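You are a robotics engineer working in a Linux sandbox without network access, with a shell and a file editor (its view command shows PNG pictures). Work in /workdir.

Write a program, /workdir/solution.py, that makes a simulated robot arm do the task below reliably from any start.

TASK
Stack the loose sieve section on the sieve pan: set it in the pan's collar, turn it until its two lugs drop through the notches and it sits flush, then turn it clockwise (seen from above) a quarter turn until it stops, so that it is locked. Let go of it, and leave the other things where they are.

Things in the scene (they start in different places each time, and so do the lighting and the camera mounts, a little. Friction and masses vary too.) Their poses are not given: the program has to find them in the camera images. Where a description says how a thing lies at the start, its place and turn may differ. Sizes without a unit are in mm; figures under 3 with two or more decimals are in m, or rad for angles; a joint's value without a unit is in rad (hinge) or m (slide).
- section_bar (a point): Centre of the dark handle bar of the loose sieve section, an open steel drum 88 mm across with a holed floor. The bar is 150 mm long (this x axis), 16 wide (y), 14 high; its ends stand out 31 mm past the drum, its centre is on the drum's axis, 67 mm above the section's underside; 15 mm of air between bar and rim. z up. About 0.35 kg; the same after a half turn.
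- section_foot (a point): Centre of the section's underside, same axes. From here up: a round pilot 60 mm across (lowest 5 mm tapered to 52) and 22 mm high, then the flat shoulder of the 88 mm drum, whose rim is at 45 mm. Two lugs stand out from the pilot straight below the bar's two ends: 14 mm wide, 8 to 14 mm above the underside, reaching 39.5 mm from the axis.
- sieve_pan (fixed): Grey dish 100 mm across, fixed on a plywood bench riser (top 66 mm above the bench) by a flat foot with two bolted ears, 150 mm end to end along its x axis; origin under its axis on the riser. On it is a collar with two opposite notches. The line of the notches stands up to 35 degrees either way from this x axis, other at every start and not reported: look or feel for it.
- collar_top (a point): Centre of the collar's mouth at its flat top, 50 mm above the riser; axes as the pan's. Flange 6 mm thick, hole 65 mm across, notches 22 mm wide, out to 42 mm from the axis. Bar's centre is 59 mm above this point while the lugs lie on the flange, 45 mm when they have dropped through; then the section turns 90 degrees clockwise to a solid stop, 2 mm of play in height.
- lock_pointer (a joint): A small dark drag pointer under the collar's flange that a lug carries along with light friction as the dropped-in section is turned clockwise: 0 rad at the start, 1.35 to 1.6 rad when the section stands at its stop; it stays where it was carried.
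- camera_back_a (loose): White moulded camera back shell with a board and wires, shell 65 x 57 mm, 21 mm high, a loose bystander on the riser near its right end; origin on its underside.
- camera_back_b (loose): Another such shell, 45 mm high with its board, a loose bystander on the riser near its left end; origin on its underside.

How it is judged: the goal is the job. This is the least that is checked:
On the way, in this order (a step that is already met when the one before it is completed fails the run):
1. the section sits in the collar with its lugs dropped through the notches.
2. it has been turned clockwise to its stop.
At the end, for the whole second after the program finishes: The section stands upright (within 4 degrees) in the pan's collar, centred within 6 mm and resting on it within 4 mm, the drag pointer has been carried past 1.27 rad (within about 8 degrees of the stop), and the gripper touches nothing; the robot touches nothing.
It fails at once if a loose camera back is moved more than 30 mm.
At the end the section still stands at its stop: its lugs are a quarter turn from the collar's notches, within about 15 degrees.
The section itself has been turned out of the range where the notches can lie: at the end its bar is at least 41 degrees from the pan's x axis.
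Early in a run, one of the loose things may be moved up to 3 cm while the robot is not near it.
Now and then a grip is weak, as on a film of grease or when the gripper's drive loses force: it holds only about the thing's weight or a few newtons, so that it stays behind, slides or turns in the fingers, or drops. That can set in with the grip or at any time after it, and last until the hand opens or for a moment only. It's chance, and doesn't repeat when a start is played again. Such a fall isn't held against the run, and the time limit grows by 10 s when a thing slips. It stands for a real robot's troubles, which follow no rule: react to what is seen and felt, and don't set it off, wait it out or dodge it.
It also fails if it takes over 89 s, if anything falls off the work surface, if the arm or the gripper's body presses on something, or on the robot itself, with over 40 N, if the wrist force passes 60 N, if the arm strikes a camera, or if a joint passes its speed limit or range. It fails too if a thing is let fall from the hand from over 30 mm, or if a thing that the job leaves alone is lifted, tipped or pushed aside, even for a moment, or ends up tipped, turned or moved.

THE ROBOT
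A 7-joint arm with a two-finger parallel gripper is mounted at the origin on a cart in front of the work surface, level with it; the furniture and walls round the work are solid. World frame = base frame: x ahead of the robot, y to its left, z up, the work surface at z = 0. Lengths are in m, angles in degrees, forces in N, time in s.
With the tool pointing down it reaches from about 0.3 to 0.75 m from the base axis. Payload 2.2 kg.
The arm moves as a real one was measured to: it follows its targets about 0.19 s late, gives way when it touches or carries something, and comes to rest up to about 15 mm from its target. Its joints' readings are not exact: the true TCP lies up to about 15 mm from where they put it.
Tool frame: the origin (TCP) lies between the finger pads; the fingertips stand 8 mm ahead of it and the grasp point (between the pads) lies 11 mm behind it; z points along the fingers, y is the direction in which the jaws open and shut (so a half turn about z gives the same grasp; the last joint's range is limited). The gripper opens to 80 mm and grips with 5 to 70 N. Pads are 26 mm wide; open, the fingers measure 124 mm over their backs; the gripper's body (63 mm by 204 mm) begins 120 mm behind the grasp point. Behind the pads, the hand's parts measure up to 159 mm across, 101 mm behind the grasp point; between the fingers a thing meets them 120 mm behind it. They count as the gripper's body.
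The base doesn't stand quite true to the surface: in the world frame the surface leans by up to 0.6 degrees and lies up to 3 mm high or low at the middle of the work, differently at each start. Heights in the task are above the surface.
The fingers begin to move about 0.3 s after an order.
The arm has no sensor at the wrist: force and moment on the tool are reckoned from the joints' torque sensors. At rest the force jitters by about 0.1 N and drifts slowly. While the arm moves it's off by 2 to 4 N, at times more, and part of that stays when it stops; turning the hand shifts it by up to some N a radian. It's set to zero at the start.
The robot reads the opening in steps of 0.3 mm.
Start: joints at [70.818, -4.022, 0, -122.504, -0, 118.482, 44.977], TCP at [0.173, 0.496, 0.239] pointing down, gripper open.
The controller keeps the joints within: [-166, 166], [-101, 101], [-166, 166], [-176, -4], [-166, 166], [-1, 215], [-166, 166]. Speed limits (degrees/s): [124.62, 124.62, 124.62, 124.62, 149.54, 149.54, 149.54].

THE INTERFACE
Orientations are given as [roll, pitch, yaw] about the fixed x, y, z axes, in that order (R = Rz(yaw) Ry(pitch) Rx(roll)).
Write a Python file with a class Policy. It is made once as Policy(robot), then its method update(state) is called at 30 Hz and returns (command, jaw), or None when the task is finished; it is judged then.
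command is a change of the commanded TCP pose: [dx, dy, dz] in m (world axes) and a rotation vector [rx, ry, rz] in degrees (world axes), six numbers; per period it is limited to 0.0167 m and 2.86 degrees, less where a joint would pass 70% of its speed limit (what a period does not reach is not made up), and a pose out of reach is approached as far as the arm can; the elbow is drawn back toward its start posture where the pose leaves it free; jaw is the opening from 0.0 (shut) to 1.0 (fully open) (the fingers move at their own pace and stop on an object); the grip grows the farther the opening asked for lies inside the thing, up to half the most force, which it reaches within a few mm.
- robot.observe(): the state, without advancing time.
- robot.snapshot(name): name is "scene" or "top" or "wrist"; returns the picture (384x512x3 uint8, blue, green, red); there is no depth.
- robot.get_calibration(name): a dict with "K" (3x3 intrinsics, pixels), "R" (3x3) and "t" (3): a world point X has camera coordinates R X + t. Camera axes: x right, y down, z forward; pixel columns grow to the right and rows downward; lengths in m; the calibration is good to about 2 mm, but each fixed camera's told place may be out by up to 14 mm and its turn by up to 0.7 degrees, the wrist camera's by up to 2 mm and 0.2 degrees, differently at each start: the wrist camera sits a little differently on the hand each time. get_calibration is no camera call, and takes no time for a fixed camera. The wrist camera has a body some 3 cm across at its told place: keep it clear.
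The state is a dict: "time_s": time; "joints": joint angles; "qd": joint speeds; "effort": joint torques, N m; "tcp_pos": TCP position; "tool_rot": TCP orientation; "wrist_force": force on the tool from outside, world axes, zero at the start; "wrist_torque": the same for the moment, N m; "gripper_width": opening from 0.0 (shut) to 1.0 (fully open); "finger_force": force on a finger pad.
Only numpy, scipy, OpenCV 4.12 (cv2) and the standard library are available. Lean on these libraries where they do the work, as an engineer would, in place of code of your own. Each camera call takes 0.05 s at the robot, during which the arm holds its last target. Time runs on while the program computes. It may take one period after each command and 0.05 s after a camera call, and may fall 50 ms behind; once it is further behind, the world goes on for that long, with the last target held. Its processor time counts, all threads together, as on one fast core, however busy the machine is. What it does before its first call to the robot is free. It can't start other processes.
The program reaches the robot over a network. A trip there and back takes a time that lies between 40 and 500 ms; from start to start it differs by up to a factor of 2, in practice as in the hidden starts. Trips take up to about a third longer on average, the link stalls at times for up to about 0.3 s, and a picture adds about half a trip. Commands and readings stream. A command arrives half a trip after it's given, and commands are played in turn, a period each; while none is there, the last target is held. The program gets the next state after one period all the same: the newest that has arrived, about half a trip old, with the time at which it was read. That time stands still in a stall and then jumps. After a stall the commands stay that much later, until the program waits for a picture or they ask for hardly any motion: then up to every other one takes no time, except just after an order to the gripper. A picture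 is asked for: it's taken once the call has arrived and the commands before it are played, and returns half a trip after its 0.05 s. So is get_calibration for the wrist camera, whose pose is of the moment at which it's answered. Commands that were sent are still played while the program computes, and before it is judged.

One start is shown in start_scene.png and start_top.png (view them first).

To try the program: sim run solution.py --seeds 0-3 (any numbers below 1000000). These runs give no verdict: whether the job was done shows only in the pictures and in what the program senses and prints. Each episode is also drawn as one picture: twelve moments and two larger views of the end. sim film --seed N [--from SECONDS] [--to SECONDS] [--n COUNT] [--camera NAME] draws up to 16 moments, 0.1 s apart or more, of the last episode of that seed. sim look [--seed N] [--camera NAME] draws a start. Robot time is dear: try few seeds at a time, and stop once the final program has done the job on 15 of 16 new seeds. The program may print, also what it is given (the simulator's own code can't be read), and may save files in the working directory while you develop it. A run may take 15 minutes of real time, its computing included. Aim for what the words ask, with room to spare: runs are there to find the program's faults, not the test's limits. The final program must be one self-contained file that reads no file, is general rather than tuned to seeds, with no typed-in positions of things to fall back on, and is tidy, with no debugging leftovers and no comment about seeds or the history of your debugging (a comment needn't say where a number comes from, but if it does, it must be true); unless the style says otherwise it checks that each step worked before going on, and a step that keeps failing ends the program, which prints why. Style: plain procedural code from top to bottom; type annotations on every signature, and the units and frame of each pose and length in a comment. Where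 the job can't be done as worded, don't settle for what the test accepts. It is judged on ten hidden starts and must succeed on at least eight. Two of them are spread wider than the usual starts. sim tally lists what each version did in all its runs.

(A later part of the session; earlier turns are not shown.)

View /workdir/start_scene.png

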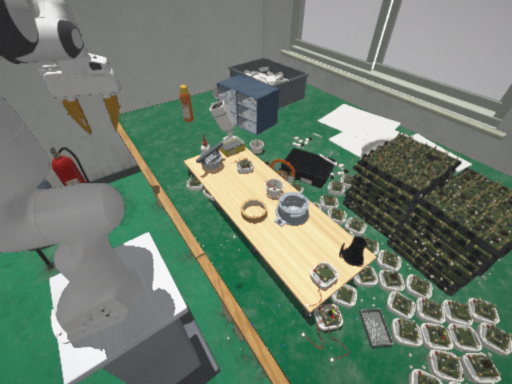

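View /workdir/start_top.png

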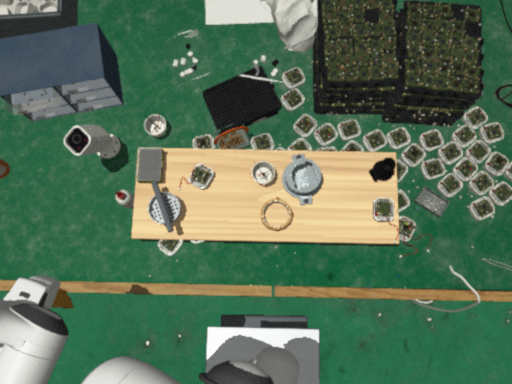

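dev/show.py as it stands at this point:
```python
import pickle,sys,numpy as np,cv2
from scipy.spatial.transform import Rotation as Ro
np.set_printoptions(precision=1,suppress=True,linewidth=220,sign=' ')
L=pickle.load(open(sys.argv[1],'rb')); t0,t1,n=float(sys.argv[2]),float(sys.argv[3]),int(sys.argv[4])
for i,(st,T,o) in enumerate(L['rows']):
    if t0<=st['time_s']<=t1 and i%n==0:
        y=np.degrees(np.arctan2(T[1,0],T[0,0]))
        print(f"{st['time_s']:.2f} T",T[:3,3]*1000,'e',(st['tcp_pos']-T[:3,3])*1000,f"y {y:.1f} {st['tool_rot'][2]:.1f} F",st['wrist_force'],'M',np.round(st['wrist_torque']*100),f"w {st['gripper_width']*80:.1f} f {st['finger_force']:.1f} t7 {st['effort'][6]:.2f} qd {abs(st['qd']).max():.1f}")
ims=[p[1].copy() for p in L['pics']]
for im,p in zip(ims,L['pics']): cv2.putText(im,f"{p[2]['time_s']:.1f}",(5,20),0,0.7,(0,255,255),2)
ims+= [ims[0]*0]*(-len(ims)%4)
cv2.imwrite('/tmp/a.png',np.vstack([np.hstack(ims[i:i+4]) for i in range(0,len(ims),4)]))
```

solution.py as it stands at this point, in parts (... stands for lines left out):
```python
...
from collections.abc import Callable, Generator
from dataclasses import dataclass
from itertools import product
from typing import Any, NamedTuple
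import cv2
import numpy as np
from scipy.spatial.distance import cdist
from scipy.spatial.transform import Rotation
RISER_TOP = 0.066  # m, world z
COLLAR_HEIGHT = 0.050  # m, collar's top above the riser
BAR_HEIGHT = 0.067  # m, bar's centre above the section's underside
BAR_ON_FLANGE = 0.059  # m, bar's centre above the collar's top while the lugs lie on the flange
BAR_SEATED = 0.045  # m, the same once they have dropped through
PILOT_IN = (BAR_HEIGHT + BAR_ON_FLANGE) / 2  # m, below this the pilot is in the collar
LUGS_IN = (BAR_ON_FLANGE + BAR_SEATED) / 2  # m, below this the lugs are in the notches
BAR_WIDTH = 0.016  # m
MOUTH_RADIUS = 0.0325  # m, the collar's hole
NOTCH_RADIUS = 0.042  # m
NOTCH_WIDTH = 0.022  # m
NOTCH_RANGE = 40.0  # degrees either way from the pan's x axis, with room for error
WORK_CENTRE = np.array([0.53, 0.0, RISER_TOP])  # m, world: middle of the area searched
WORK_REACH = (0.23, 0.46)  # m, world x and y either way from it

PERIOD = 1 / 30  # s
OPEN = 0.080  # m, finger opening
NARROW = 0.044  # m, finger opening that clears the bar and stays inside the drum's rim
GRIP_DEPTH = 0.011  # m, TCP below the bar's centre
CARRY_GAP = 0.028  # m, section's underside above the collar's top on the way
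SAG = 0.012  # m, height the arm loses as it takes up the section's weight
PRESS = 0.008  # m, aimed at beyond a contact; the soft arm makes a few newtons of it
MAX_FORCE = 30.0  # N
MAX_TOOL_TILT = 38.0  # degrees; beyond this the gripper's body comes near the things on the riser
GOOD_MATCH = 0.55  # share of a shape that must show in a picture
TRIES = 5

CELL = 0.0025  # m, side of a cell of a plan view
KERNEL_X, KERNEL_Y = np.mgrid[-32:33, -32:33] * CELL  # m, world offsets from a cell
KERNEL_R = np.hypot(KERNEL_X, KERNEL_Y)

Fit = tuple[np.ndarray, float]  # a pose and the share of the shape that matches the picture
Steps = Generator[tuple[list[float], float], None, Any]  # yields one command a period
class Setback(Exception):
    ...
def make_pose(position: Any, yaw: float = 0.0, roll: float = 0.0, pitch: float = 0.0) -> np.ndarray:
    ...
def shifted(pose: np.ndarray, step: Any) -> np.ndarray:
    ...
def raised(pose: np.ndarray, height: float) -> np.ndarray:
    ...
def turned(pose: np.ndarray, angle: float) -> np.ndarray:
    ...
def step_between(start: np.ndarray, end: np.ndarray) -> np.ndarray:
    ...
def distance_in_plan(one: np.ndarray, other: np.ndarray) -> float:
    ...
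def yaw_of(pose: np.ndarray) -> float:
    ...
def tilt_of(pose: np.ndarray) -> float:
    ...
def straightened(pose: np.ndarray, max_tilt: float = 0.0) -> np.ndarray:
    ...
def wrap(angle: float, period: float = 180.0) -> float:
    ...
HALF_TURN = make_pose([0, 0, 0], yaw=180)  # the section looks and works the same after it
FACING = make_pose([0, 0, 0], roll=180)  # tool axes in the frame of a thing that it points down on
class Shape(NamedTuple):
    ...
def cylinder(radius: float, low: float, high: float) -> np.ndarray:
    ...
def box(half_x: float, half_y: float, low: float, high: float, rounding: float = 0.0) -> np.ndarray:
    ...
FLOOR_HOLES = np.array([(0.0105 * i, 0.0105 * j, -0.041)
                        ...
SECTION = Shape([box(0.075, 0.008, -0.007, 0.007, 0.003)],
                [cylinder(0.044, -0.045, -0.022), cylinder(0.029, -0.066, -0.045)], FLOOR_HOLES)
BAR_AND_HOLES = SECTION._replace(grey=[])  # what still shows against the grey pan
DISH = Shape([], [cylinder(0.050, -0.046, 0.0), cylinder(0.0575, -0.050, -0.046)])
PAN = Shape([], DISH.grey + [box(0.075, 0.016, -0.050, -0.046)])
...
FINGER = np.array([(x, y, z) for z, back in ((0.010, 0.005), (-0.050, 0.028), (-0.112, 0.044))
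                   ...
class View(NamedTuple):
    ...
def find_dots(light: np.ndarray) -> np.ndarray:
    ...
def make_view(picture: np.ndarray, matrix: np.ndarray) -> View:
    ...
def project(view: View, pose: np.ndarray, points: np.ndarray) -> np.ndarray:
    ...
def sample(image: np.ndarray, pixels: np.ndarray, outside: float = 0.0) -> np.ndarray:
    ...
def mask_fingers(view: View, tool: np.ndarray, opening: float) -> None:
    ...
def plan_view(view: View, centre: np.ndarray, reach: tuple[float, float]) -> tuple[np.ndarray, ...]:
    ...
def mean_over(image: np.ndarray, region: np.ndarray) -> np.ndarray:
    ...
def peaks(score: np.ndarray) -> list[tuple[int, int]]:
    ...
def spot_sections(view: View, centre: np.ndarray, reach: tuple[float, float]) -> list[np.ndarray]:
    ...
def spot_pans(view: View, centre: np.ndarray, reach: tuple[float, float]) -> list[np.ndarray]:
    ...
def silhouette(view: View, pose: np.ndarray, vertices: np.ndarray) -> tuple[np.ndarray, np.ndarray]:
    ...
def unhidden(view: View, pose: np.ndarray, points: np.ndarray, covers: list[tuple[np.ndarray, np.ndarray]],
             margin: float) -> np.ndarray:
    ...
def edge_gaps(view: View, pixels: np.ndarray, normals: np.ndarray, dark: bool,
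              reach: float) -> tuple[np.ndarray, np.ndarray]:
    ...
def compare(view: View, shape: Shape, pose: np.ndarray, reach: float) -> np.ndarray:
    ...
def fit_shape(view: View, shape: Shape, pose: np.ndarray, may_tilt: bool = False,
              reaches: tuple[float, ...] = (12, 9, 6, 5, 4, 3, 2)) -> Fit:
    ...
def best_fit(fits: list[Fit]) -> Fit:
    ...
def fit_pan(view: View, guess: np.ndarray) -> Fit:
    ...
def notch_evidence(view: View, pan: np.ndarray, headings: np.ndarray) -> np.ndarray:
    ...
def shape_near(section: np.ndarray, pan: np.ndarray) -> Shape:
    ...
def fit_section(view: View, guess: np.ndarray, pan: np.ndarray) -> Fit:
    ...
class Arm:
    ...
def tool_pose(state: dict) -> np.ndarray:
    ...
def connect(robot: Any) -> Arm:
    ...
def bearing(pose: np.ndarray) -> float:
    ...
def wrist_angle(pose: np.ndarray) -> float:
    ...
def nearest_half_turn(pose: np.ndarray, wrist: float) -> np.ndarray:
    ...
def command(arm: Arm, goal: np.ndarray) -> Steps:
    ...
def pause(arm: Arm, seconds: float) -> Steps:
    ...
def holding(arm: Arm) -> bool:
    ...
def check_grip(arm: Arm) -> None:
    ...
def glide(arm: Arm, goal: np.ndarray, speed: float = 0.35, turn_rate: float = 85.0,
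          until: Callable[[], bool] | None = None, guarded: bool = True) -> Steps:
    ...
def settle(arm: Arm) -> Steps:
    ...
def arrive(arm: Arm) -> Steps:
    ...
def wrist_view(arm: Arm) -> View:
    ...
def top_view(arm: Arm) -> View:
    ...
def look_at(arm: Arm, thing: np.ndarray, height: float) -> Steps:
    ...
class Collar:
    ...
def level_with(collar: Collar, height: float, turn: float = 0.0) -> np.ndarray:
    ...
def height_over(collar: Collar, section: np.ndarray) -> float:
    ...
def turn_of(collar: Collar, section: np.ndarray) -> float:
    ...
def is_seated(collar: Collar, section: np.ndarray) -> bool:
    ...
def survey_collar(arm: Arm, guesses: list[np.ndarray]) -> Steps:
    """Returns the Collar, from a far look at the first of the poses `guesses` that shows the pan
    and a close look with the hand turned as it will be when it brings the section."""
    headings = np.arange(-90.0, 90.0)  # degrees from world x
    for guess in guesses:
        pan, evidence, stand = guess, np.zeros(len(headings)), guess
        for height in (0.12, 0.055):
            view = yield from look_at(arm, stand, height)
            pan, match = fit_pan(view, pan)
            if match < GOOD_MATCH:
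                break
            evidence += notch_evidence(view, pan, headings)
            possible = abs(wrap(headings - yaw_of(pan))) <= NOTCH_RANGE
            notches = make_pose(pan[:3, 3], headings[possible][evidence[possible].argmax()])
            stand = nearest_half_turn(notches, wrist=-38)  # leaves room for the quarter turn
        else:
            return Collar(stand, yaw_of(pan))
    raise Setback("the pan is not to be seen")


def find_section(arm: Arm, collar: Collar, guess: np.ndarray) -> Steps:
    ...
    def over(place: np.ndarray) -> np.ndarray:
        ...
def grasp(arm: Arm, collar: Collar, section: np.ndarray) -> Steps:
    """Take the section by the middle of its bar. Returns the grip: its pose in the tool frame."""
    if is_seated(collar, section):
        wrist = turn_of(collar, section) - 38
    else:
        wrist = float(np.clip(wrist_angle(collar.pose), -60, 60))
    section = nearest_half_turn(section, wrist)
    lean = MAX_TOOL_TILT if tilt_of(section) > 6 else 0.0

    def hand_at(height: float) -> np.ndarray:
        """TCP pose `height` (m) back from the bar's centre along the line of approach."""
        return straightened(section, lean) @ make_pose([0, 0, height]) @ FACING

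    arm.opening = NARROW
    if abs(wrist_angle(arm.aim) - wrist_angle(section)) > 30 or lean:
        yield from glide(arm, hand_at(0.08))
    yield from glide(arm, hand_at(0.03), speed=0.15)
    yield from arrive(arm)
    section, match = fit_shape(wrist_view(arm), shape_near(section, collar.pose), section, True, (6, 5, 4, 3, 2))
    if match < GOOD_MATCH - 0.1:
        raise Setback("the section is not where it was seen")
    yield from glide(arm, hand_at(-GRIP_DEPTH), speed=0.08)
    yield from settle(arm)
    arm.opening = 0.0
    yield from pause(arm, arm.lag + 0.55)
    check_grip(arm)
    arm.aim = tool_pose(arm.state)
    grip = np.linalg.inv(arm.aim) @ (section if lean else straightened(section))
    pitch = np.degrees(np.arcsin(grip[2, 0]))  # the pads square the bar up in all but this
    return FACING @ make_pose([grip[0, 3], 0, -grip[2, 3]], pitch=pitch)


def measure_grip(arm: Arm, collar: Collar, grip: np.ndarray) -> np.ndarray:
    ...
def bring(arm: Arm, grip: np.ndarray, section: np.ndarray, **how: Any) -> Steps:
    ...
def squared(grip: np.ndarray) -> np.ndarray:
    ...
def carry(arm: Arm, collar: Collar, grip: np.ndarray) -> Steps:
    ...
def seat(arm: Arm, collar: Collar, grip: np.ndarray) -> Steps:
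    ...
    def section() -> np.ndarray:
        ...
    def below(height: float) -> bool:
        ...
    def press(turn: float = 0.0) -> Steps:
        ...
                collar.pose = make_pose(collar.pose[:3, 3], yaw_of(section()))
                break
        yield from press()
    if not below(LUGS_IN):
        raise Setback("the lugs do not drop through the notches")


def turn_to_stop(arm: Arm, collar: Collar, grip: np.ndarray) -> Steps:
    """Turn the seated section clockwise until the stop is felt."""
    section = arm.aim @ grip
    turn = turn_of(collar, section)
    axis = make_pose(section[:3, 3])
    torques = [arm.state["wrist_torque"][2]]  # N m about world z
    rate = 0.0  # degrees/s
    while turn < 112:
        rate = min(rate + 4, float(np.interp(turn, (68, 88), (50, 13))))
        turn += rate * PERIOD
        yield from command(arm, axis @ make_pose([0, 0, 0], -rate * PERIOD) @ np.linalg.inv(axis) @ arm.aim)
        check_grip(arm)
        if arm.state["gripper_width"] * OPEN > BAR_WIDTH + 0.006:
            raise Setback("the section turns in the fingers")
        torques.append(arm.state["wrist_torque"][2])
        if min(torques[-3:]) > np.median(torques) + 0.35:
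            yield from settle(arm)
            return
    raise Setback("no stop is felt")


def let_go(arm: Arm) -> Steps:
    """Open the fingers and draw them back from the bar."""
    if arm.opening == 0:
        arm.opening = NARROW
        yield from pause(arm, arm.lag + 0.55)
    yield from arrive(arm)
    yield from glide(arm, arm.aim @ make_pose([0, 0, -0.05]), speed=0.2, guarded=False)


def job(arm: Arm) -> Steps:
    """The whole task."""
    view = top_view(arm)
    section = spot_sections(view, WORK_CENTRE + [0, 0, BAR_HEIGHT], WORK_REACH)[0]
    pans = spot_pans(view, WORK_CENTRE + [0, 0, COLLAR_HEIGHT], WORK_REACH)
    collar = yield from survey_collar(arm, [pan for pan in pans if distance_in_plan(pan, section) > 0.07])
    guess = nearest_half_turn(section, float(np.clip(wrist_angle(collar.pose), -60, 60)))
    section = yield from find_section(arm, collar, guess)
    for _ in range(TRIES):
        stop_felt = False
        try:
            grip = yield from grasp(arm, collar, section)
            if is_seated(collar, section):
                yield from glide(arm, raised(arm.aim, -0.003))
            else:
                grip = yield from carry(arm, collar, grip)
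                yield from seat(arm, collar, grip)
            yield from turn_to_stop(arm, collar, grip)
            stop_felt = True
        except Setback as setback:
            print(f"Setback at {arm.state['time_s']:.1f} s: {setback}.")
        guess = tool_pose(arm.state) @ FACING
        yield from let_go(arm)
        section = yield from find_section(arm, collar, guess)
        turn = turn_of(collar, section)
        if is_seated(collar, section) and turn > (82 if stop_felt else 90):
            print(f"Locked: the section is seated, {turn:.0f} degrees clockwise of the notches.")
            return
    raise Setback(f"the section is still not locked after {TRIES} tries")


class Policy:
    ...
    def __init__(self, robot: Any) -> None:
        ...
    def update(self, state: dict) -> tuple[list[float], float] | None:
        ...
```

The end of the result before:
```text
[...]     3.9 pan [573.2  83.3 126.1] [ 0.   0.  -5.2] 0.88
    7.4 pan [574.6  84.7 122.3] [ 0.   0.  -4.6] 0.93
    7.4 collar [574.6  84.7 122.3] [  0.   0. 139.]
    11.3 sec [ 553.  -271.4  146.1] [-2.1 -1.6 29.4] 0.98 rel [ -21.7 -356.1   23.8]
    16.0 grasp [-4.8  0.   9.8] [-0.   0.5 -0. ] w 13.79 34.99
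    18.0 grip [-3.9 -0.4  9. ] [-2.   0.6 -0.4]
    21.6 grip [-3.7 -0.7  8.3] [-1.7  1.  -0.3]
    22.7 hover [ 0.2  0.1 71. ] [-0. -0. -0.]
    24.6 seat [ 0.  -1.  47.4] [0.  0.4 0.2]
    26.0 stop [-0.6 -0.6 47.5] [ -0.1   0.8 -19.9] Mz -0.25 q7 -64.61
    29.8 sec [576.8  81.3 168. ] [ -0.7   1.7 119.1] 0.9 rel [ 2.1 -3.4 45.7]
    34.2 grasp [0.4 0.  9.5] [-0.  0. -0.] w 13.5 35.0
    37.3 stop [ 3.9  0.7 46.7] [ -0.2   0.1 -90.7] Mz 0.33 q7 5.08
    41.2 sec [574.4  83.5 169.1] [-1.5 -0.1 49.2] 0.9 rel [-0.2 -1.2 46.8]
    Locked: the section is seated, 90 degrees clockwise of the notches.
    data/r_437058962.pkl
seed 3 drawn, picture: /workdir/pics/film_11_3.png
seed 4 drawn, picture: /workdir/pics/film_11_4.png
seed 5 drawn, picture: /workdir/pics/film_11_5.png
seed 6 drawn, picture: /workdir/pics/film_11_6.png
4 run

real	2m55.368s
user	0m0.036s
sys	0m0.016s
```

```bash
cd /workdir; ls data solution.py; cat > /tmp/mz.py <<'E'
import pickle,sys,numpy as np,glob
for f in sys.argv[1:]:
    L=pickle.load(open(f,'rb')); print(f)
    for t1 in [t for t,a in L['say'] if a[0]=='stop']:
        t0=max(t for t,a in L['say'] if a[0] in('seat','grasp') and t<t1)
        R=[r for r in L['rows'] if t0<=r[0]['time_s']<=t1][::4]
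        c=L['collar']; y0=np.degrees(np.arctan2(c[1,0],c[0,0]))
        w=lambda y:(y0-y+45)%180-45
        print(' aim',' '.join(f"{w(np.degrees(np.arctan2(r[1][1,0],r[1][0,0]))):4.0f}" for r in R))
        print(' yaw',' '.join(f"{w(r[0]['tool_rot'][2]):4.0f}" for r in R))
        print(' Mz ',' '.join(f"{r[0]['wrist_torque'][2]*100:4.0f}" for r in R))
        print(' t7 ',' '.join(f"{r[0]['effort'][6]*100:4.0f}" for r in R))
        print(' w  ',' '.join(f"{r[0]['gripper_width']*80:4.1f}" for r in R))
        print(' Fxy',' '.join(f"{np.linalg.norm(r[0]['wrist_force'][:2]-R[0][0]['wrist_force'][:2]):4.0f}" for r in R)); print()
E
python3 /tmp/mz.py data/r_*
```

View /workdir/pics/film_11_4.png

```text
solution.py

data:
old
p1_1799219427907523081.pkl
p1_1799219429946397241.pkl
r_418472772.pkl
r_423946732.pkl
r_433458402.pkl
r_437058962.pkl
s_1799219066109998803.pkl
s_1799219066401027499.pkl
data/r_418472772.pkl
 aim    0    2    6   12   19   26   32   39   46   52   59   66   72   77   81   84   87   89   90   92   94   96   97   97   97   97   97   97
 yaw    0    0    0    0    1    4    8   14   21   27   34   41   48   55   61   68   74   79   82   85   88   89   91   92   94   96   96   97
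 Mz    -7   -8   -6   -5   -0    4   -5   -2    8   -3   -5   13    5   -3   -4    5   -3   -1   -1   -2   11   36   36   40   44   53   56   59
 t7    32   31   31   35   45   51   40   42   49   38   38   55   48   40   39   42   35   37   36   36   45   76   77   77   81   89   93   96
 w   13.5 13.5 13.5 13.5 13.5 13.5 13.5 13.5 13.5 13.5 13.5 13.5 13.5 13.5 13.5 13.5 13.5 13.5 13.5 13.5 13.5 13.8 13.8 13.8 13.8 13.8 13.8 13.8
 Fxy    0    0    0    1    0    1    2    1    1    3    2    3    5    2    4    3    4    2    2    1    2    4    5    5    5    6    6    5

data/r_423946732.pkl
 aim    0    2    6   12   19   25   32   39   45   52   59   65   72   77   81   84   87   89   90   92   94   95   97   99  101  102  104  104  104  104  104
 yaw   -0   -0   -0   -0    1    4   10   16   23   29   36   43   49   56   63   69   74   78   81   84   86   88   89   91   92   94   96   97   99   99   99
 Mz   -20  -19  -18  -17   -3   -6    6    4    5    2   11    8   21   17   12    6    2    9    8    7   12   29   31   29   34   32   48   53   69   80   84
 t7   -49  -49  -48   26   46   47   54   49   48   47   56   55   67   62   53   46   41   49   50   49   55   70   73   74   77   78   92  101  108  120  126
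 w   13.5 13.5 13.5 13.5 13.5 13.5 13.5 13.5 13.5 13.5 13.5 13.5 13.5 13.5 13.5 13.5 13.5 13.5 13.5 13.5 13.5 13.5 13.5 13.5 13.5 13.5 13.8 13.8 14.1 14.1 14.1
 Fxy    0    0    0    1    2    1    5    2    1    2    2    0    3    0    3    6    5    5    6    6    5    6    5    7    7    7    8    8    8    7    6

data/r_433458402.pkl
 aim    0    2    6   12   12   12   12   12   12
 yaw    0    0    0    1    3    7   11   12   12
 Mz  -104 -103 -100  -51  -87  -73  -88  -68  -72
 t7   -66  -65  -59   -5  -38  -45  -57  -33  -33
 w   13.5 13.5 13.5 13.5 13.5 13.5 13.5 13.5 13.5
 Fxy    0    0    0    2    1    1    2    2    2

 aim   12   12   13   16   21   28   34   41   48   54   61   68   74   79   82   85   87   89   91   93   94   96   98  100  101  103  105  106  108  109  109  109  109
 yaw   12   12   12   12   12   13   16   21   27   33   40   46   53   60   66   72   77   80   83   85   87   89   90   92   94   95   97   98  100  101  103  104  104
 Mz  -103 -104 -102 -101 -100  -92  -83  -92 -125 -120 -107  -92 -144 -145 -124 -168 -139 -152 -148 -171 -110 -121 -126 -141 -159 -120  -99  -88  -75  -48  -52  -42  -36
 t7  -141 -142 -142 -135  -97  -37  -30  -43  -78  -73  -62  -48 -100 -101  -85 -134 -104 -117 -110 -132  -69  -81  -86 -104 -120  -85  -64  -55  -40  -12  -17  -12   -3
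 w   13.5 13.5 13.5 13.5 13.5 13.5 13.5 13.5 13.5 13.5 13.5 13.5 13.5 13.5 13.5 13.5 13.5 13.5 13.5 13.5 13.8 13.8 13.8 13.8 13.8 13.8 13.8 14.1 14.4 14.6 14.9 15.2 15.2
 Fxy    0    0    0    0    0    1    1    1    0    1    3    7    3    4    4    4    5    5    5    5    5    6    7    6    8    7    8    8    8    8    8    9    9

data/r_437058962.pkl
 aim   -0    2    6   12   18   22   22   22   22   22   22
 yaw   -0   -0   -0   -0   -0    2    7   13   18   19   20
 Mz   -26  -26  -28  -27    0   19   -1   13  -13  -20  -20
 t7   -58  -58  -58  -26   51   73   50   60   18   17   20
 w   13.5 13.5 13.5 13.5 13.5 13.5 13.5 13.5 13.5 13.5 13.5
 Fxy    0    1    0    1    2    3    3    5    4    4    3

 aim   20   20   20   23   28   35   42   48   55   62   68   74   79   83   85   88   89   91   92   92   92   92   92
 yaw   20   20   20   20   20   20   21   25   30   36   43   50   56   63   69   75   79   82   85   87   89   90   91
 Mz   -19  -17  -15  -16  -15  -11  -22  -16   -8   13   -7  -15   26    7   14   -2   32   32   55   34   10   47   29
 t7   -43  -40  -42  -42  -39   37   29   36   37   56   34   27   69   48   52   35   68   67   93   71   48   79   67
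 w   13.5 13.5 13.5 13.5 13.5 13.5 13.5 13.5 13.5 13.5 13.5 13.5 13.5 13.5 13.5 13.5 13.5 13.5 13.5 13.5 13.5 13.5 13.5
 Fxy    0    0    0    0    0    1    1    3    3    2    1    1    1    0    2    2    3    1    4    2    2    3    2
```

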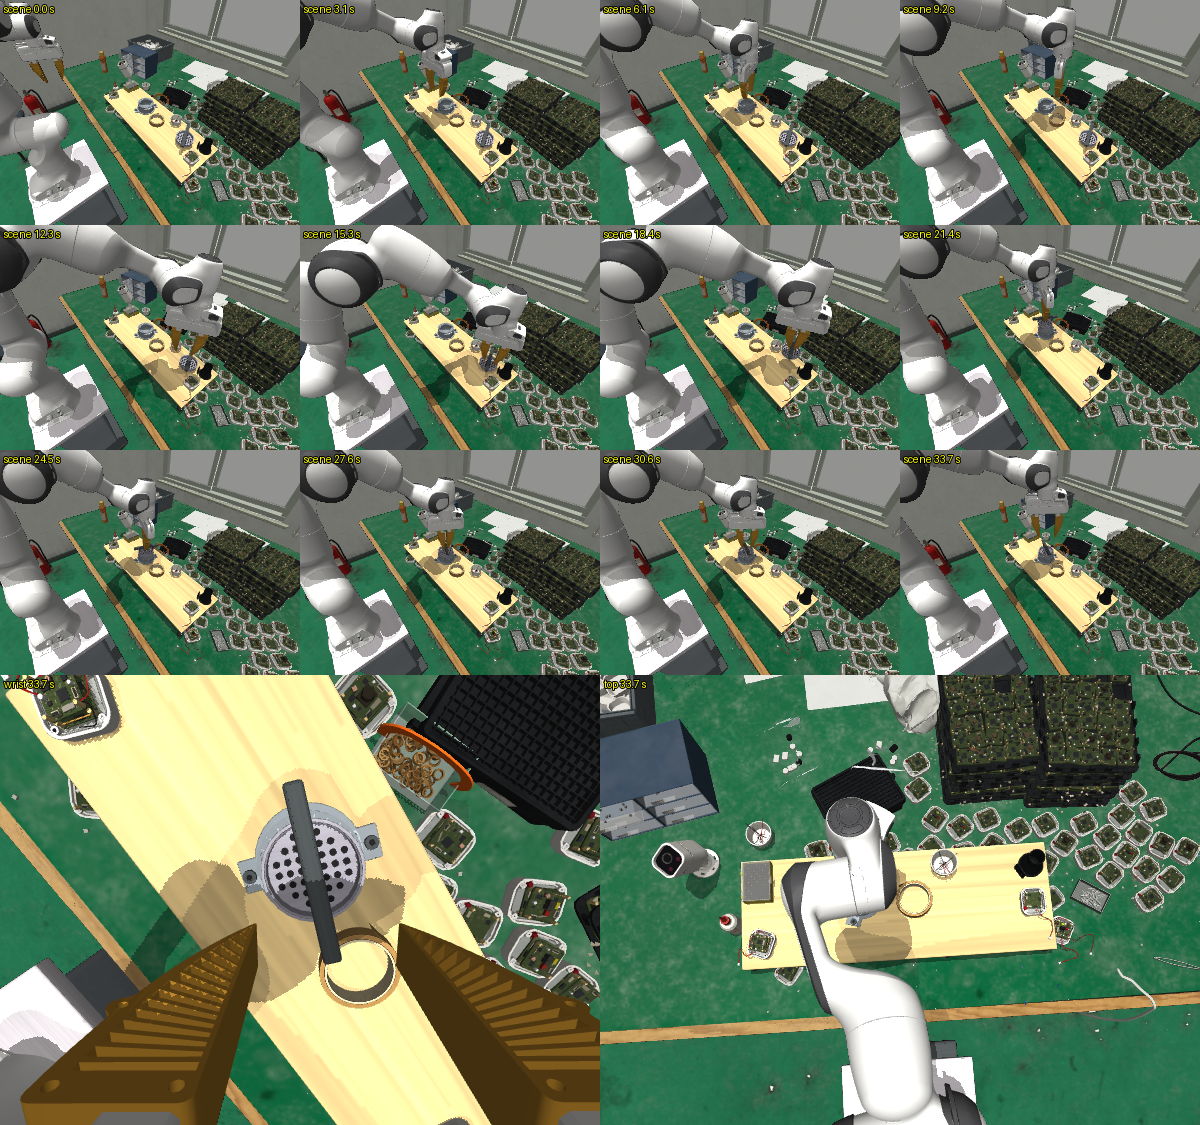

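```bash
cd /workdir; python3 - <<'E'
s=open('solution.py').read()
a=s.index('def turn_to_stop'); b=s.index('def let_go')
s=s[:a]+'''def turn_to_stop(arm: Arm, collar: Collar, grip: np.ndarray) -> Steps:
    """Turn the seated section clockwise until the stop is felt. The hand goes some degrees
    farther than the section, which the soft pads take up; the torque is too noisy to be judged
    before the hand is at rest."""
    torques = [arm.state["wrist_torque"][2]]  # N m about world z

    def jammed() -> bool:
        """Note the torque; whether it has risen well above what the turn has needed so far."""
        torques.append(arm.state["wrist_torque"][2])
        if arm.state["gripper_width"] * OPEN > BAR_WIDTH + 0.006:
            raise Setback("the section turns in the fingers")
        return min(torques[-3:]) > np.median(torques) + JAM_TORQUE

    def turn_to(turn: float, turn_rate: float) -> Steps:
        """Turn on until the bar would stand `turn` degrees clockwise of the notch line."""
        section = arm.aim @ grip
        ahead = max(turn - turn_of(collar, section), 0)
        return (yield from bring(arm, grip, turned(section, -ahead), turn_rate=turn_rate, until=jammed))

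    if (yield from turn_to(80, 65)):
        yield from settle(arm)
        raise Setback("the section jams short of its stop")
    free_torque = np.median(torques)
    for turn in (103, 112):
        yield from turn_to(turn, 28)
        yield from settle(arm)
        if arm.state["wrist_torque"][2] > free_torque + STOP_TORQUE:
            return
    raise Setback("no stop is felt")


'''+s[b:]
s=s.replace('MAX_FORCE = 30.0  # N\n','MAX_FORCE = 30.0  # N\nSTOP_TORQUE = 0.35  # N m above that of the free turn, at rest\nJAM_TORQUE = 1.0  # N m above that of the free turn, on the move\nWRIST_AT_NOTCHES = -45.0  # degrees; within 90 of this the last joint has room for the quarter turn\n')
s=s.replace("nearest_half_turn(notches, wrist=-38)  # leaves room for the quarter turn","nearest_half_turn(notches, WRIST_AT_NOTCHES)")
s=s.replace("wrist = turn_of(collar, section) - 38","wrist = WRIST_AT_NOTCHES + turn_of(collar, section)")
s=s.replace("GRIP_DEPTH = 0.011","GRIP_DEPTH = 0.013").replace("turn > (82 if","turn > (83 if")
open('solution.py','w').write(s)
E
cat solution.py dev/wrap.py > dev/logged.py; time sim run dev/logged.py --seeds 7-14 | grep -v -e ' pan \[' -e drawn
```

```text
seed 7: ran (32.75 s, 0.67 s of it while the program computed)
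  peaks (forces smoothed over 0.04 s; joint_speed as a share of its limit): {'wrist_N': 13.24, 'joint_speed': 0.58}
  printed:
    0.1 lag 0.52
    7.7 collar [491.7 -62.9 118.7] [  0.   0. 151.]
    10.9 sec [457.  285.6 145.2] [ -1.6   0.5 142.3] 0.9 rel [-34.7 348.4  26.5]
    15.5 grasp [-0.8  0.  11.4] [-0.   0.1 -0. ] w 13.5 35.0
    17.3 grip [ 1.1  0.5 12.3] [-1.6  1.4  0.3]
    20.9 grip [0.7 0.4 9.8] [-1.   1.9  0.1]
    21.9 hover [-2.2  2.5 71.9] [0.7 0.2 0.2]
    23.8 seat [-0.5 -0.5 47.5] [-0.1  0.1  0.1]
    27.5 stop [ 6.  -0.5 48.1] [ -0.2   1.  -99.7] Mz 0.86 q7 -11.79
    31.2 sec [489.4 -64.9 166. ] [-2.   0.4 61.5] 0.88 rel [-2.4 -2.  47.3]
    Locked: the section is seated, 89 degrees clockwise of the notches.
    data/r_855815852.pkl
seed 8: ran (31.23 s, 0.74 s of it while the program computed)
  peaks (forces smoothed over 0.04 s; joint_speed as a share of its limit): {'wrist_N': 9.94, 'joint_speed': 0.58}
  printed:
    0.1 lag 0.45
    7.0 collar [533.1 149.1 117.5] [  0.   0. 168.]
    10.0 sec [ 593.7 -134.4  140.8] [ -0.6   0.3 122.5] 0.97 rel [  60.6 -283.5   23.3]
    14.0 grasp [-1.6  0.  11.2] [-0.   0.6 -0. ] w 13.5 35.0
    15.5 grip [-0.1  0.8 11.5] [-0.2  1.6 -0. ]
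    18.5 grip [-0.2  0.4  9.3] [0.2 2.4 0. ]
    19.4 hover [ 0.5  0.8 71.5] [ 0.1  0.1 -0. ]
    21.3 seat [-0.9 -0.1 48.1] [-0.   0.4  0. ]
    Setback at 25.9 s: no stop is felt.
    29.6 sec [530.7 146.1 164.8] [-1.8  0.7 77.9] 0.92 rel [-2.4 -3.  47.3]
    Locked: the section is seated, 90 degrees clockwise of the notches.
    data/r_858828129.pkl
seed 9: ran (32.52 s, 0.66 s of it while the program computed)
  peaks (forces smoothed over 0.04 s; joint_speed as a share of its limit): {'wrist_N': 8.07, 'joint_speed': 0.57}
  printed:
    0.1 lag 0.53
    8.0 collar [570.4 -72.5 118.2] [  0.   0. 154.]
    11.3 sec [642.6 205.8 141. ] [  0.1   0.2 155.6] 0.95 rel [ 72.2 278.3  22.8]
    15.7 grasp [ 2.4  0.  10.5] [-0.  -0.6  0. ] w 13.5 35.0
    17.5 grip [ 4.1 -0.7 10.4] [-0.9  0.5  0. ]
    20.7 grip [ 4.1 -1.3  5.7] [-0.3  2.4 -0.1]
    21.6 hover [-1.7 -0.1 68.8] [ 0.2 -0.1 -0.1]
    23.4 seat [ 2.6 -0.1 45.6] [-0.3  0.3  0. ]
    27.1 stop [ 4.1  0.9 46. ] [ -0.6   0.9 -99.8] Mz 0.98 q7 -15.95
    31.0 sec [567.4 -74.1 164.7] [-1.7  1.2 60.6] 0.87 rel [-3.  -1.6 46.5]
    Locked: the section is seated, 93 degrees clockwise of the notches.
    data/r_853414782.pkl
seed 10: ran (32.01 s, 0.87 s of it while the program computed)
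  peaks (forces smoothed over 0.04 s; joint_speed as a share of its limit): {'wrist_N': 9.91, 'joint_speed': 0.57}
  printed:
    0.1 lag 0.45
    7.2 collar [601.8 129.3 119.7] [  0.   0. 171.]
    10.5 sec [ 497.7 -319.7  141. ] [-1.2  0.5 73.4] 0.99 rel [-104.  -449.    21.3]
    14.5 grasp [-0.6  0.  10.2] [-0.   0.4 -0. ] w 13.5 35.0
    16.1 grip [0.6 1.2 9.5] [-0.5  1.6  0.2]
    20.1 grip [0.4 1.2 8.8] [-0.2  1.4 -0. ]
    21.1 hover [ 2.   2.2 71.1] [ 0.4 -0.1  0.1]
    22.9 seat [-1.3 -0.8 47.1] [ 0.8 -0.2  0.3]
    26.5 stop [ 6.7 -1.1 48.6] [  0.9   1.9 -99.3] Mz 0.77 q7 -14.09
    30.2 sec [600.2 129.  165.7] [-1.5  0.9 81.9] 0.88 rel [-1.6 -0.3 45.9]
    Locked: the section is seated, 89 degrees clockwise of the notches.
    data/r_851526181.pkl
seed 11: ran (33.99 s, 0.76 s of it while the program computed)
  peaks (forces smoothed over 0.04 s; joint_speed as a share of its limit): {'wrist_N': 11.59, 'joint_speed': 0.58}
  printed:
    0.1 lag 0.48
    7.4 collar [548.5 113.3 114.7] [  0.   0. 171.]
    11.9 sec [ 490.6 -201.7  140.5] [-2.3 -2.9 13.8] 0.89 rel [ -57.9 -315.    25.9]
    16.3 grasp [-0.7  0.  10.6] [-0.  -0.1  0. ] w 13.5 35.0
    18.0 grip [-0.3 -0.7 10.5] [-1.7 -1.3  0.1]
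    22.2 grip [-0.4 -0.9  7.6] [-1.2 -0.6  0. ]
    23.2 hover [-1.9 -0.6 72.6] [ 0.  -0.2 -0.1]
    25.1 seat [-0.2 -1.5 47.7] [ 0.2 -0.1  0.2]
    28.8 stop [ 5.8  1.3 47.4] [  1.    1.5 -98.9] Mz 0.8 q7 -14.51
    32.5 sec [547.5 107.3 161.3] [-2.3  1.  84.3] 0.91 rel [-1.  -6.  46.7]
    Locked: the section is seated, 87 degrees clockwise of the notches.
    data/r_893284329.pkl
seed 12: ran (30.61 s, 0.6 s of it while the program computed)
  peaks (forces smoothed over 0.04 s; joint_speed as a share of its limit): {'wrist_N': 12.49, 'joint_speed': 0.58}
  printed:
    0.1 lag 0.47
    7.4 collar [ 527.7 -156.2  121. ] [  0.   0. 138.]
    10.3 sec [584.7  89.1 144.3] [ -1.3   0.2 106.7] 0.9 rel [ 57.  245.3  23.3]
    14.6 grasp [ 0.3  0.  11.3] [-0.  -0.2  0. ] w 13.5 35.0
    16.2 grip [ 2.2  0.2 10. ] [-1.3  1.2  0.1]
    19.1 grip [ 2.1 -0.1  8.2] [-1.2  1.7  0.1]
    20.0 hover [-0.3  2.5 71.4] [0.5 0.2 0.2]
    21.9 seat [ 0.1 -0.9 47.8] [-0.1  0.2  0.1]
    25.5 stop [ 4.8 -1.3 48.4] [ -0.2   0.7 -99.6] Mz 1.37 q7 -8.78
    29.1 sec [ 525.2 -155.1  168.2] [-2.4  0.6 45.7] 0.9 rel [-2.5  1.2 47.2]
    Locked: the section is seated, 92 degrees clockwise of the notches.
    data/r_889484442.pkl
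seed 13: ran (35.68 s, 0.72 s of it while the program computed)
  peaks (forces smoothed over 0.04 s; joint_speed as a share of its limit): {'wrist_N': 6.41, 'joint_speed': 0.65}
  printed:
    0.1 lag 0.52
    7.9 collar [ 556.  -147.   119.5] [  0.   0. 139.]
    11.1 sec [594.6  54.6 144.7] [-1.5 -1.5 23.2] 0.89 rel [ 38.5 201.6  25.2]
    18.4 grasp [-0.7  0.  11.1] [-0.   0.3 -0. ] w 13.5 35.0
    20.2 grip [-0.8 -1.2 10.6] [-1.3 -0.5 -0.1]
    23.8 grip [-0.7 -1.5  8.6] [-1.3  0.3 -0.1]
    24.8 hover [ 0.5  0.5 71.4] [-0.   0.  -0.1]
    26.7 seat [-0.3 -0.3 45.9] [-0.1  0.4  0.1]
    30.4 stop [ 4.   1.6 45.7] [  0.3   0.9 -99.2] Mz 0.87 q7 -9.44
    34.1 sec [ 553.3 -149.6  165.7] [-1.7  0.7 46.9] 0.89 rel [-2.8 -2.6 46.3]
    Locked: the section is seated, 92 degrees clockwise of the notches.
    data/r_905545044.pkl
seed 14: ran (29.77 s, 0.5 s of it while the program computed)
  peaks (forces smoothed over 0.04 s; joint_speed as a share of its limit): {'wrist_N': 10.76, 'joint_speed': 0.47}
  printed:
    0.1 lag 0.48
    5.6 collar [ 570.8 -132.3  121.3] [ 0.  0. 23.]
    9.1 sec [577.9 116.1 141.7] [ -1.    0.9 123.3] 0.96 rel [  7.1 248.3  20.4]
    13.3 grasp [ 0.9  0.  10.9] [-0.  -0.2  0. ] w 13.5 35.0
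    14.9 grip [ 2.8 -0.4 10.9] [-1.3  1.1  0.2]
    18.0 grip [ 3.  -0.9  7. ] [-0.5  2.9  0.1]
    19.0 hover [ 1.6 -1.5 72.9] [0.  0.2 0. ]
    21.0 seat [ 0.5 -0.3 45.4] [ 0.3 -0.  -0.1]
    24.6 stop [-0.5  6.  45.2] [  -0.5   -0.5 -101.1] Mz 1.13 q7 110.55
    28.3 sec [ 568.8 -131.1  166.8] [ -0.8   1.9 109.3] 0.93 rel [-2.   1.1 45.5]
    Locked: the section is seated, 94 degrees clockwise of the notches.
    data/r_901292303.pkl
8 run

real	2m44.606s
user	0m0.038s
sys	0m0.014s
```

```bash
cd /workdir; python3 /tmp/mz.py data/r_853414782.pkl;  python3 dev/show.py data/r_858828129.pkl 21 27 5 | cut -c1-170
python3 - <<'E'
s=open('solution.py').read()
s=s.replace("wrist = float(np.clip(wrist_angle(collar.pose), -60, 60))","wrist = float(np.clip(wrist_angle(arm.aim), -62, 62))")
s=s.replace("float(np.clip(wrist_angle(collar.pose), -60, 60)))","float(np.clip(wrist_angle(collar.pose), -45, 45)))")
open('solution.py','w').write(s)
E
cat > dev/drop.py <<'E'

M={'n':0,'t':None}
import os
_rng=np.random.default_rng()
_frac=_rng.uniform(0.15,0.95)
def meddle(arm,c):
    if 'collar' not in LOG or arm.opening>0: return c
    d=distance_in_plan(tool_pose(arm.state),LOG['collar'])
    M.setdefault('d0',d)
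    if M['t'] is None and d<M['d0']*_frac+0.05 and d<M['d0']-0.005: M['t']=0; say('INJECT drop',d)
    if M['t'] is not None and M['t']<8:
        M['t']+=1; return c[0],0.27
    return c
E
cat solution.py dev/wrap.py dev/drop.py > dev/dropped.py; time sim run dev/dropped.py --seeds 15-20 | grep -v -e ' pan \[' -e drawn
```

```text
data/r_853414782.pkl
 aim   -0    2    6   11   18   26   34   43   52   60   67   73   77   80   80   81   84   87   91   95   98  101  102  103  103  103  103  103
 yaw   -0   -0   -0   -0    0    3    7   14   21   29   38   46   54   62   68   73   77   78   80   82   85   88   91   94   97   99   99  100
 Mz   -17  -14  -16  -19  -15   -8  -14   -9  -11  -17    5   -7    6    4   20   18   16   21   17   18   -1   38   46   56   86   96  100   98
 t7   -53  -52  -53  -25   37   39   36   44   36   30   46   35   48   44   56   51   47   61   60   60   41   76   87   92  119  132  133  134
 w   13.5 13.5 13.5 13.5 13.5 13.5 13.5 13.5 13.5 13.5 13.5 13.5 13.5 13.5 13.5 13.5 13.5 13.5 13.5 13.5 13.5 13.5 13.5 13.8 14.1 14.4 14.4 14.4
 Fxy    0    0    0    0    1    4    2    4    5    4    5    2    5    4    6    7    6    7    7    7    5    7    7    6    8    7    7    7

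21.11 T [ 531.3  150.   145.2] e [ 1.  -0.1 11.1] y 168.0 168.0 F [ 7.1  3.7  4.2] M [-18.  45.  81.] w 13.5 f 35.0 t7 0.41 qd 1.2
21.27 T [ 531.3  150.   145.2] e [ 1.  -0.1 11.1] y 167.9 168.0 F [ 7.1  3.4  4.2] M [-16.  52.  79.] w 13.5 f 35.0 t7 0.40 qd 1.1
21.44 T [ 531.4  150.   145.2] e [ 0.9 -0.1 11.1] y 165.3 168.0 F [ 6.8  3.4  4.9] M [-16.  58.  80.] w 13.5 f 35.0 t7 0.39 qd 1.0
21.61 T [ 531.6  150.1  145.2] e [ 0.7 -0.2 11.1] y 159.6 168.0 F [ 6.6  3.7  5. ] M [  0.  69.  79.] w 13.5 f 35.0 t7 0.89 qd 1.2
21.77 T [ 531.8  150.2  145.2] e [ 0.7 -0.3 11.2] y 151.6 167.0 F [ 9.   3.5  3.7] M [ 11.  35.  91.] w 13.5 f 35.0 t7 1.42 qd 17.6
21.94 T [ 532.1  150.3  145.2] e [ 0.6 -0.6 11.2] y 141.9 162.3 F [ 7.6  2.3  2.8] M [ 12.  23.  74.] w 13.5 f 35.0 t7 1.27 qd 37.0
22.11 T [ 532.4  150.5  145.2] e [ 0.4 -0.5 11.2] y 131.2 154.9 F [ 6.3  1.   3. ] M [  7.  14.  63.] w 13.5 f 35.0 t7 1.11 qd 50.9
22.27 T [ 532.7  150.6  145.2] e [-0.2  0.2 11.2] y 120.4 145.8 F [ 2.9  0.4  6.6] M [   0.  167.   86.] w 13.5 f 35.0 t7 1.33 qd 59.7
22.44 T [ 533.   150.7  145.2] e [-1.4  0.9 11.1] y 110.0 135.6 F [ 2.5  0.4  7.3] M [-24. 154.  83.] w 13.5 f 35.0 t7 1.28 qd 63.5
22.61 T [ 533.3  150.8  145.2] e [-1.4  0.  11.1] y 100.9 124.8 F [ 1.9 -0.8  6.1] M [   8.  102.   60.] w 13.5 f 35.0 t7 1.05 qd 63.9
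22.77 T [ 533.5  150.9  145.2] e [-2.7  1.  11.2] y 93.7 114.6 F [-0.9 -0.9  6.4] M [ -8. 135.  50.] w 13.5 f 35.0 t7 0.92 qd 59.7
22.94 T [ 533.6  151.   145.2] e [-2.4  0.2 11.3] y 89.2 105.2 F [ 1.7 -0.4  4. ] M [ 15.  54.  40.] w 13.5 f 35.0 t7 0.80 qd 51.1
23.11 T [ 533.7  151.   145.2] e [-2.8  0.7 11.4] y 87.9 97.8 F [-0.3  0.9  4.9] M [  17.  114.   41.] w 13.5 f 35.0 t7 0.77 qd 38.6
23.27 T [ 533.7  151.   145.2] e [-2.9  0.6 11.6] y 86.3 92.8 F [-1.  -0.3  4. ] M [ 12.  86.  29.] w 13.5 f 35.0 t7 0.60 qd 20.8
23.44 T [ 533.8  150.9  145.2] e [-2.6  0.1 11.6] y 83.1 90.5 F [-1.6 -0.2  4. ] M [ 15.  95.  27.] w 13.5 f 35.0 t7 0.68 qd 9.0
23.61 T [ 533.9  150.8  145.2] e [-2.7  0.1 11.6] y 78.8 88.7 F [-2.1 -0.5  4.1] M [ 13.  92.  22.] w 13.5 f 35.0 t7 0.68 qd 14.0
23.77 T [ 534.1  150.8  145.2] e [-2.5 -0.1 11.7] y 74.1 85.7 F [-1.9  1.   4.7] M [ 10.  91.  15.] w 13.5 f 35.0 t7 0.60 qd 21.1
23.93 T [ 534.2  150.7  145.2] e [-2.5 -0.1 11.7] y 69.8 82.0 F [-1.9 -0.5  5.4] M [  23.  108.   28.] w 13.5 f 35.0 t7 0.72 qd 25.6
24.11 T [ 534.3  150.6  145.2] e [-4.   1.1 12. ] y 66.6 77.6 F [-3.   1.6  5.5] M [  48.  143.   36.] w 13.5 f 35.1 t7 0.80 qd 25.9
24.27 T [ 534.4  150.6  145.2] e [-5.9  1.6 12.1] y 65.0 73.7 F [-4.   2.3  7.1] M [  28.  178.   42.] w 13.8 f 35.2 t7 0.82 qd 21.0
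24.44 T [ 534.4  150.6  145.2] e [-6.9  1.  12.1] y 65.0 70.8 F [-4.5  1.2  6.5] M [  24.  180.   67.] w 13.8 f 35.6 t7 1.05 qd 13.6
24.61 T [ 534.4  150.6  145.2] e [-7.3  0.8 12.2] y 65.0 69.3 F [-4.4  1.6  7.6] M [  13.  186.   73.] w 14.1 f 35.9 t7 1.11 qd 4.1
24.77 T [ 534.4  150.6  145.2] e [-7.3  0.7 12.2] y 65.0 69.0 F [-5.1  1.   6.8] M [  14.  177.   76.] w 14.1 f 36.1 t7 1.18 qd 0.6
24.94 T [ 534.4  150.6  145.2] e [-7.4  0.8 12.2] y 63.9 68.9 F [-4.7  1.   6.8] M [  12.  177.   77.] w 14.1 f 36.1 t7 1.19 qd 0.3
25.11 T [ 534.5  150.5  145.2] e [-7.5  0.9 12.2] y 59.5 68.9 F [-4.3  1.3  6.7] M [  10.  177.   77.] w 14.1 f 36.1 t7 1.19 qd 0.5
25.27 T [ 534.6  150.4  145.2] e [-7.7  0.8 12.2] y 56.1 67.8 F [-4.4  2.1  6.4] M [   7.  172.   79.] w 14.4 f 36.5 t7 1.30 qd 14.0
25.44 T [ 534.6  150.4  145.2] e [-8.1  0.4 12.1] y 56.0 64.6 F [-6.1  2.1  5.5] M [   3.  173.   85.] w 14.9 f 37.7 t7 1.25 qd 21.3
25.61 T [ 534.6  150.4  145.2] e [-8.3  0.1 12.1] y 56.0 61.9 F [-5.8  1.5  5.6] M [  12.  172.  107.] w 15.8 f 39.2 t7 1.44 qd 8.6
25.77 T [ 534.6  150.4  145.2] e [-8.3  0.1 12.1] y 56.0 61.2 F [-5.9  2.   5.1] M [   7.  168.  107.] w 15.8 f 39.7 t7 1.48 qd 1.6
25.94 T [ 534.6  150.4  145.2] e [-8.4  0.1 12.1] y 56.0 61.0 F [-5.6  1.7  5.6] M [ -2. 170. 110.] w 16.1 f 39.7 t7 1.52 qd 0.4
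26.11 T [ 534.6  150.4  145.2] e [-8.4  0.1 12.1] y 56.0 61.0 F [-6.1  1.4  5.8] M [ -2. 173. 109.] w 16.1 f 39.8 t7 1.48 qd 0.1
26.27 T [ 534.6  150.4  145.2] e [-8.4  0.1 12.1] y 56.0 61.0 F [-5.8  1.3  5.9] M [ -1. 172. 110.] w 16.1 f 39.8 t7 1.52 qd 0.1
26.44 T [ 534.6  150.4  145.2] e [-8.2 -0.8 10.4] y 56.0 59.6 F [-0.6  2.   0.6] M [ -1.  10. -17.] w 24.4 f 0.1 t7 0.16 qd 11.5
26.61 T [ 534.6  150.4  145.2] e [-4.6 -2.   7.1] y 56.0 58.3 F [-3.   2.2  2.9] M [ 36.  65. -15.] w 40.5 f 2.7 t7 0.27 qd 3.6
26.77 T [ 534.6  150.4  145.2] e [-2.4 -1.6  7.7] y 56.0 58.1 F [-2.5  3.3  0.6] M [  4.   3. -34.] w 43.9 f 0.4 t7 0.06 qd 1.3
26.94 T [ 534.6  150.4  145.2] e [-2.  -1.6  7.6] y 56.0 58.0 F [-2.8  2.5  1.2] M [ -2.  12. -27.] w 43.9 f 0.6 t7 0.12 qd 0.2
seed 15: stopped at 89.00 s: out of time (89.0 s, 9.15 s of it while the program computed)
  peaks (forces smoothed over 0.04 s; joint_speed as a share of its limit): {'wrist_N': 5.02, 'joint_speed': 0.6}
  printed:
    0.1 lag 0.47
    7.1 collar [518.7 113.1 117.4] [  0.   0. 163.]
    11.2 sec [ 704.4 -577.4  154.6] [ 51.7 -13.9 100.8] 0.38 rel [ 185.7 -690.5   37.2]
    13.9 sec [ 657.1 -557.9  157.8] [ 15.  -30.   96.1] 0.34 rel [ 138.4 -671.    40.4]
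    24.0 sec [ 741.2 -476.   130.5] [-71.1 -22.9  93.4] 0.61 rel [ 222.5 -589.1   13.1]
    Setback at 27.1 s: the section is not where it was seen.
    30.1 sec [ 786. -560.  157.] [-53.1  13.7  76.4] 0.45 rel [ 267.3 -673.    39.6]
    32.6 sec [ 745.5 -332.1  181.5] [ 2.9 -0.6 88.7] 0.31 rel [ 226.8 -445.1   64.1]
    42.8 sec [ 741.7 -476.6  128.6] [-69.8 -21.5  93. ] 0.58 rel [ 223.  -589.7   11.2]
    Setback at 46.0 s: the section is not where it was seen.
    49.1 sec [ 792.5 -578.8  144.2] [-50.5   3.6  83.1] 0.37 rel [ 273.8 -691.8   26.8]
    51.6 sec [ 745.9 -331.7  179.5] [ 1.9  0.8 88.5] 0.31 rel [ 227.2 -444.8   62.1]
    61.6 sec [ 741.7 -472.8  129. ] [-71.3 -20.4  92.3] 0.6 rel [ 223.  -585.8   11.6]
    Setback at 64.7 s: the section is not where it was seen.
    67.8 sec [ 793.6 -582.7  141. ] [-49.8   2.2  84.5] 0.33 rel [ 274.9 -695.8   23.6]
    70.2 sec [ 807.3 -445.   179.4] [-52.3  -0.3  83. ] 0.25 rel [ 288.6 -558.    62. ]
    80.2 sec [ 740.8 -466.3  133.7] [-71.3 -16.2  90.9] 0.57 rel [ 222.1 -579.3   16.3]
    Setback at 83.2 s: the section is not where it was seen.
    86.3 sec [ 741.7 -313.1  182.9] [-52.3 -24.7 100.2] 0.55 rel [ 223.  -426.2   65.5]
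seed 16: ran (52.41 s, 1.94 s of it while the program computed)
  peaks (forces smoothed over 0.04 s; joint_speed as a share of its limit): {'wrist_N': 7.85, 'joint_speed': 0.7}
  printed:
    0.1 lag 0.45
    7.6 collar [ 525.6 -225.7  122.9] [  0.   0. 150.]
    10.8 sec [564.2  24.1 145.9] [-2.2 -0.9 55.3] 0.92 rel [ 38.6 249.8  23. ]
    14.8 grasp [-0.2  0.  10.8] [-0. -0.  0.] w 14.07 15.48
    Setback at 15.5 s: the section is not between the fingers.
    18.7 sec [568.   21.6 146.1] [-2.  -1.4 55. ] 0.88 rel [ 42.4 247.3  23.2]
    23.0 grasp [-0.1  0.  11.6] [-0.   0.2 -0. ] w 12.64 35.0
    24.6 grip [ 1.4  0.5 10.7] [-2.5  0.2 -0.1]
    25.1 INJECT drop 0.25
    Setback at 26.0 s: the section is not between the fingers.
    29.4 sec [ 505.4 -119.6  133. ] [-49.4  10.1 118. ] 0.86 rel [-20.2 106.1  10.1]
    34.6 grasp [3.5 0.  6. ] [-0.   2.6 -0. ] w 12.64 34.98
    36.4 grip [5.2 0.6 5.2] [-7.2  2.4  0.6]
    39.2 grip [5.3 0.2 3.3] [-8.7  3.6  0.3]
    40.5 hover [-0.6 -0.2 70.5] [-0.2  0.4  0.3]
    42.3 seat [-0.6  0.5 47.4] [ 0.4 -0.7 -0.3]
    46.9 stop [ 6.1  2.9 46.1] [   3.1    1.6 -108.8] Mz 0.76 q7 -26.22
    50.6 sec [ 521.3 -229.8  170.9] [-1.6  0.8 60.6] 0.84 rel [-4.3 -4.1 47.9]
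    Locked: the section is seated, 89 degrees clockwise of the notches.
    data/r_1055456688.pkl
seed 17: ran (43.05 s, 0.79 s of it while the program computed)
  peaks (forces smoothed over 0.04 s; joint_speed as a share of its limit): {'wrist_N': 8.96, 'joint_speed': 0.59}
  printed:
    0.1 lag 0.48
    6.9 collar [536.7 159.1 121.6] [  0.   0. 144.]
    10.7 sec [ 564.5 -168.4  143.2] [-2.5 -1.9 20.4] 0.93 rel [  27.8 -327.6   21.5]
    15.4 grasp [ 0.1  0.  13. ] [-0.  -0.1  0. ] w 13.5 35.0
    16.9 grip [ 0.4  0.2 12. ] [-2.  -1.1  0. ]
    18.1 INJECT drop 0.22
    Setback at 19.1 s: the section is not between the fingers.
    22.6 sec [561.7  37.7 142.8] [ -1.1   1.2 131.3] 0.98 rel [  25.  -121.4   21.1]
    27.4 grasp [ 1.7  0.  12.7] [-0.  -0.3  0. ] w 13.5 35.0
    29.0 grip [ 3.7  0.4 13.5] [-1.2  0.6 -0.2]
    31.1 grip [ 3.5 -0.  10.7] [-1.   1.5 -0.1]
    32.1 hover [-0.   0.2 71.4] [ 0.  -0.1  0.3]
    34.0 seat [-0.2  0.  47.3] [-0.1  0.1  0.4]
    37.7 stop [ 4.8  1.1 47.5] [  0.    1.5 -99.5] Mz 1.2 q7 17.7
    41.5 sec [534.8 159.2 169.2] [-1.9 -1.1 49.8] 0.88 rel [-1.9  0.1 47.5]
    Locked: the section is seated, 94 degrees clockwise of the notches.
    data/r_1030752372.pkl
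seed 18: ran (37.4 s, 0.92 s of it while the program computed)
  peaks (forces smoothed over 0.04 s; joint_speed as a share of its limit): {'wrist_N': 8.13, 'joint_speed': 0.43}
  printed:
    0.1 lag 0.53
    7.0 collar [ 592.4 -173.   125. ] [ 0.  0. 10.]
    10.2 sec [605.7 113.2 148. ] [-1.2 -0.   2.6] 0.88 rel [ 13.2 286.3  23. ]
    15.0 grasp [-3.9  0.  11.5] [-0.  -0.2  0. ] w 13.5 35.0
    16.8 grip [-4.8 -0.4 11.5] [-1.  -2.5 -0.2]
    18.1 INJECT drop 0.13
    Setback at 19.6 s: the section is not between the fingers.
    23.6 sec [ 591.4 -176.   169.9] [-1.7 -1.2  6.3] 0.87 rel [-1.1 -2.9 45. ]
    28.1 grasp [-1.4  0.  10.6] [-0.   0.1 -0. ] w 12.64 35.0
    32.0 stop [-0.1  4.6 45.1] [  -0.1   -0.7 -101.4] Mz -0.08 q7 120.07
    35.9 sec [ 590.3 -171.4  169.8] [-1.4  1.5 96.4] 0.98 rel [-2.2  1.6 44.9]
    Locked: the section is seated, 94 degrees clockwise of the notches.
    data/r_1028354809.pkl
seed 19: ran (37.45 s, 1.15 s of it while the program computed)
  peaks (forces smoothed over 0.04 s; joint_speed as a share of its limit): {'wrist_N': 10.16, 'joint_speed': 0.59}
  printed:
    0.1 lag 0.52
    8.2 collar [ 537.  -144.9  118. ] [  0.   0. 154.]
    11.4 sec [552.2 115.8 141.4] [ -1.6   0.2 113.4] 0.97 rel [ 15.3 260.7  23.4]
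    15.7 grasp [-0.6  0.  11.3] [-0.   0.1 -0. ] w 13.5 35.0
    17.4 grip [ 1.   1.1 11.9] [-1.9  0.8 -0. ]
    18.6 INJECT drop 0.14
    Setback at 20.1 s: the section is not between the fingers.
    23.8 sec [ 535.9 -144.7  163.3] [  0.4   1.9 153.9] 1.0 rel [-1.1  0.2 45.3]
    28.2 grasp [-0.9  0.  11.5] [-0.  -0.1  0. ] w 13.5 35.0
    32.1 stop [ 6.6 -0.8 46.8] [ -0.3   0.4 -99.8] Mz 0.95 q7 -23.54
    35.9 sec [ 535.4 -147.4  163.8] [-1.9  0.9 68. ] 0.89 rel [-1.6 -2.5 45.9]
    Locked: the section is seated, 86 degrees clockwise of the notches.
    data/r_1077593878.pkl
seed 20: ran (47.78 s, 3.68 s of it while the program computed)
  peaks (forces smoothed over 0.04 s; joint_speed as a share of its limit): {'wrist_N': 4.01, 'joint_speed': 0.64}
  printed:
    0.1 lag 0.53
    6.4 collar [ 524.7 -215.7  124. ] [  0.   0. -14.]
    9.6 sec [488.   76.  144.2] [  0.7   0.1 165.4] 0.95 rel [-36.6 291.7  20.2]
    14.3 grasp [-3.1  0.  10. ] [-0.  0. -0.] w 13.5 35.0
    16.0 grip [-4.1 -0.5  9.9] [-0.8 -2.   0.3]
    16.5 INJECT drop 0.29
    Setback at 17.5 s: the section is not between the fingers.
    21.6 sec [ 514.5 -109.1  132.6] [-40.4 -31.8 118. ] 0.84 rel [-10.2 106.6   8.6]
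    Setback at 25.3 s: the section is not where it was seen.
    28.4 sec [ 515.  -107.   135.6] [-40.9 -32.2 118.3] 0.89 rel [ -9.7 108.7  11.6]
    Setback at 31.1 s: the section is not where it was seen.
    34.2 sec [ 515.  -106.9  135.1] [-40.8 -32.  118.3] 0.89 rel [ -9.7 108.7  11.1]
    Setback at 36.9 s: the section is not where it was seen.
    40.0 sec [ 514.9 -106.9  135.1] [-40.8 -32.  118.3] 0.88 rel [ -9.7 108.8  11.1]
    Setback at 42.8 s: the section is not where it was seen.
    45.9 sec [ 515.  -106.9  135.1] [-40.8 -32.  118.3] 0.88 rel [ -9.7 108.7  11.1]
    Giving up: the section is still not locked after 5 tries.
    data/r_1116387042.pkl
6 run

real	3m2.655s
user	0m0.030s
sys	0m0.012s
```

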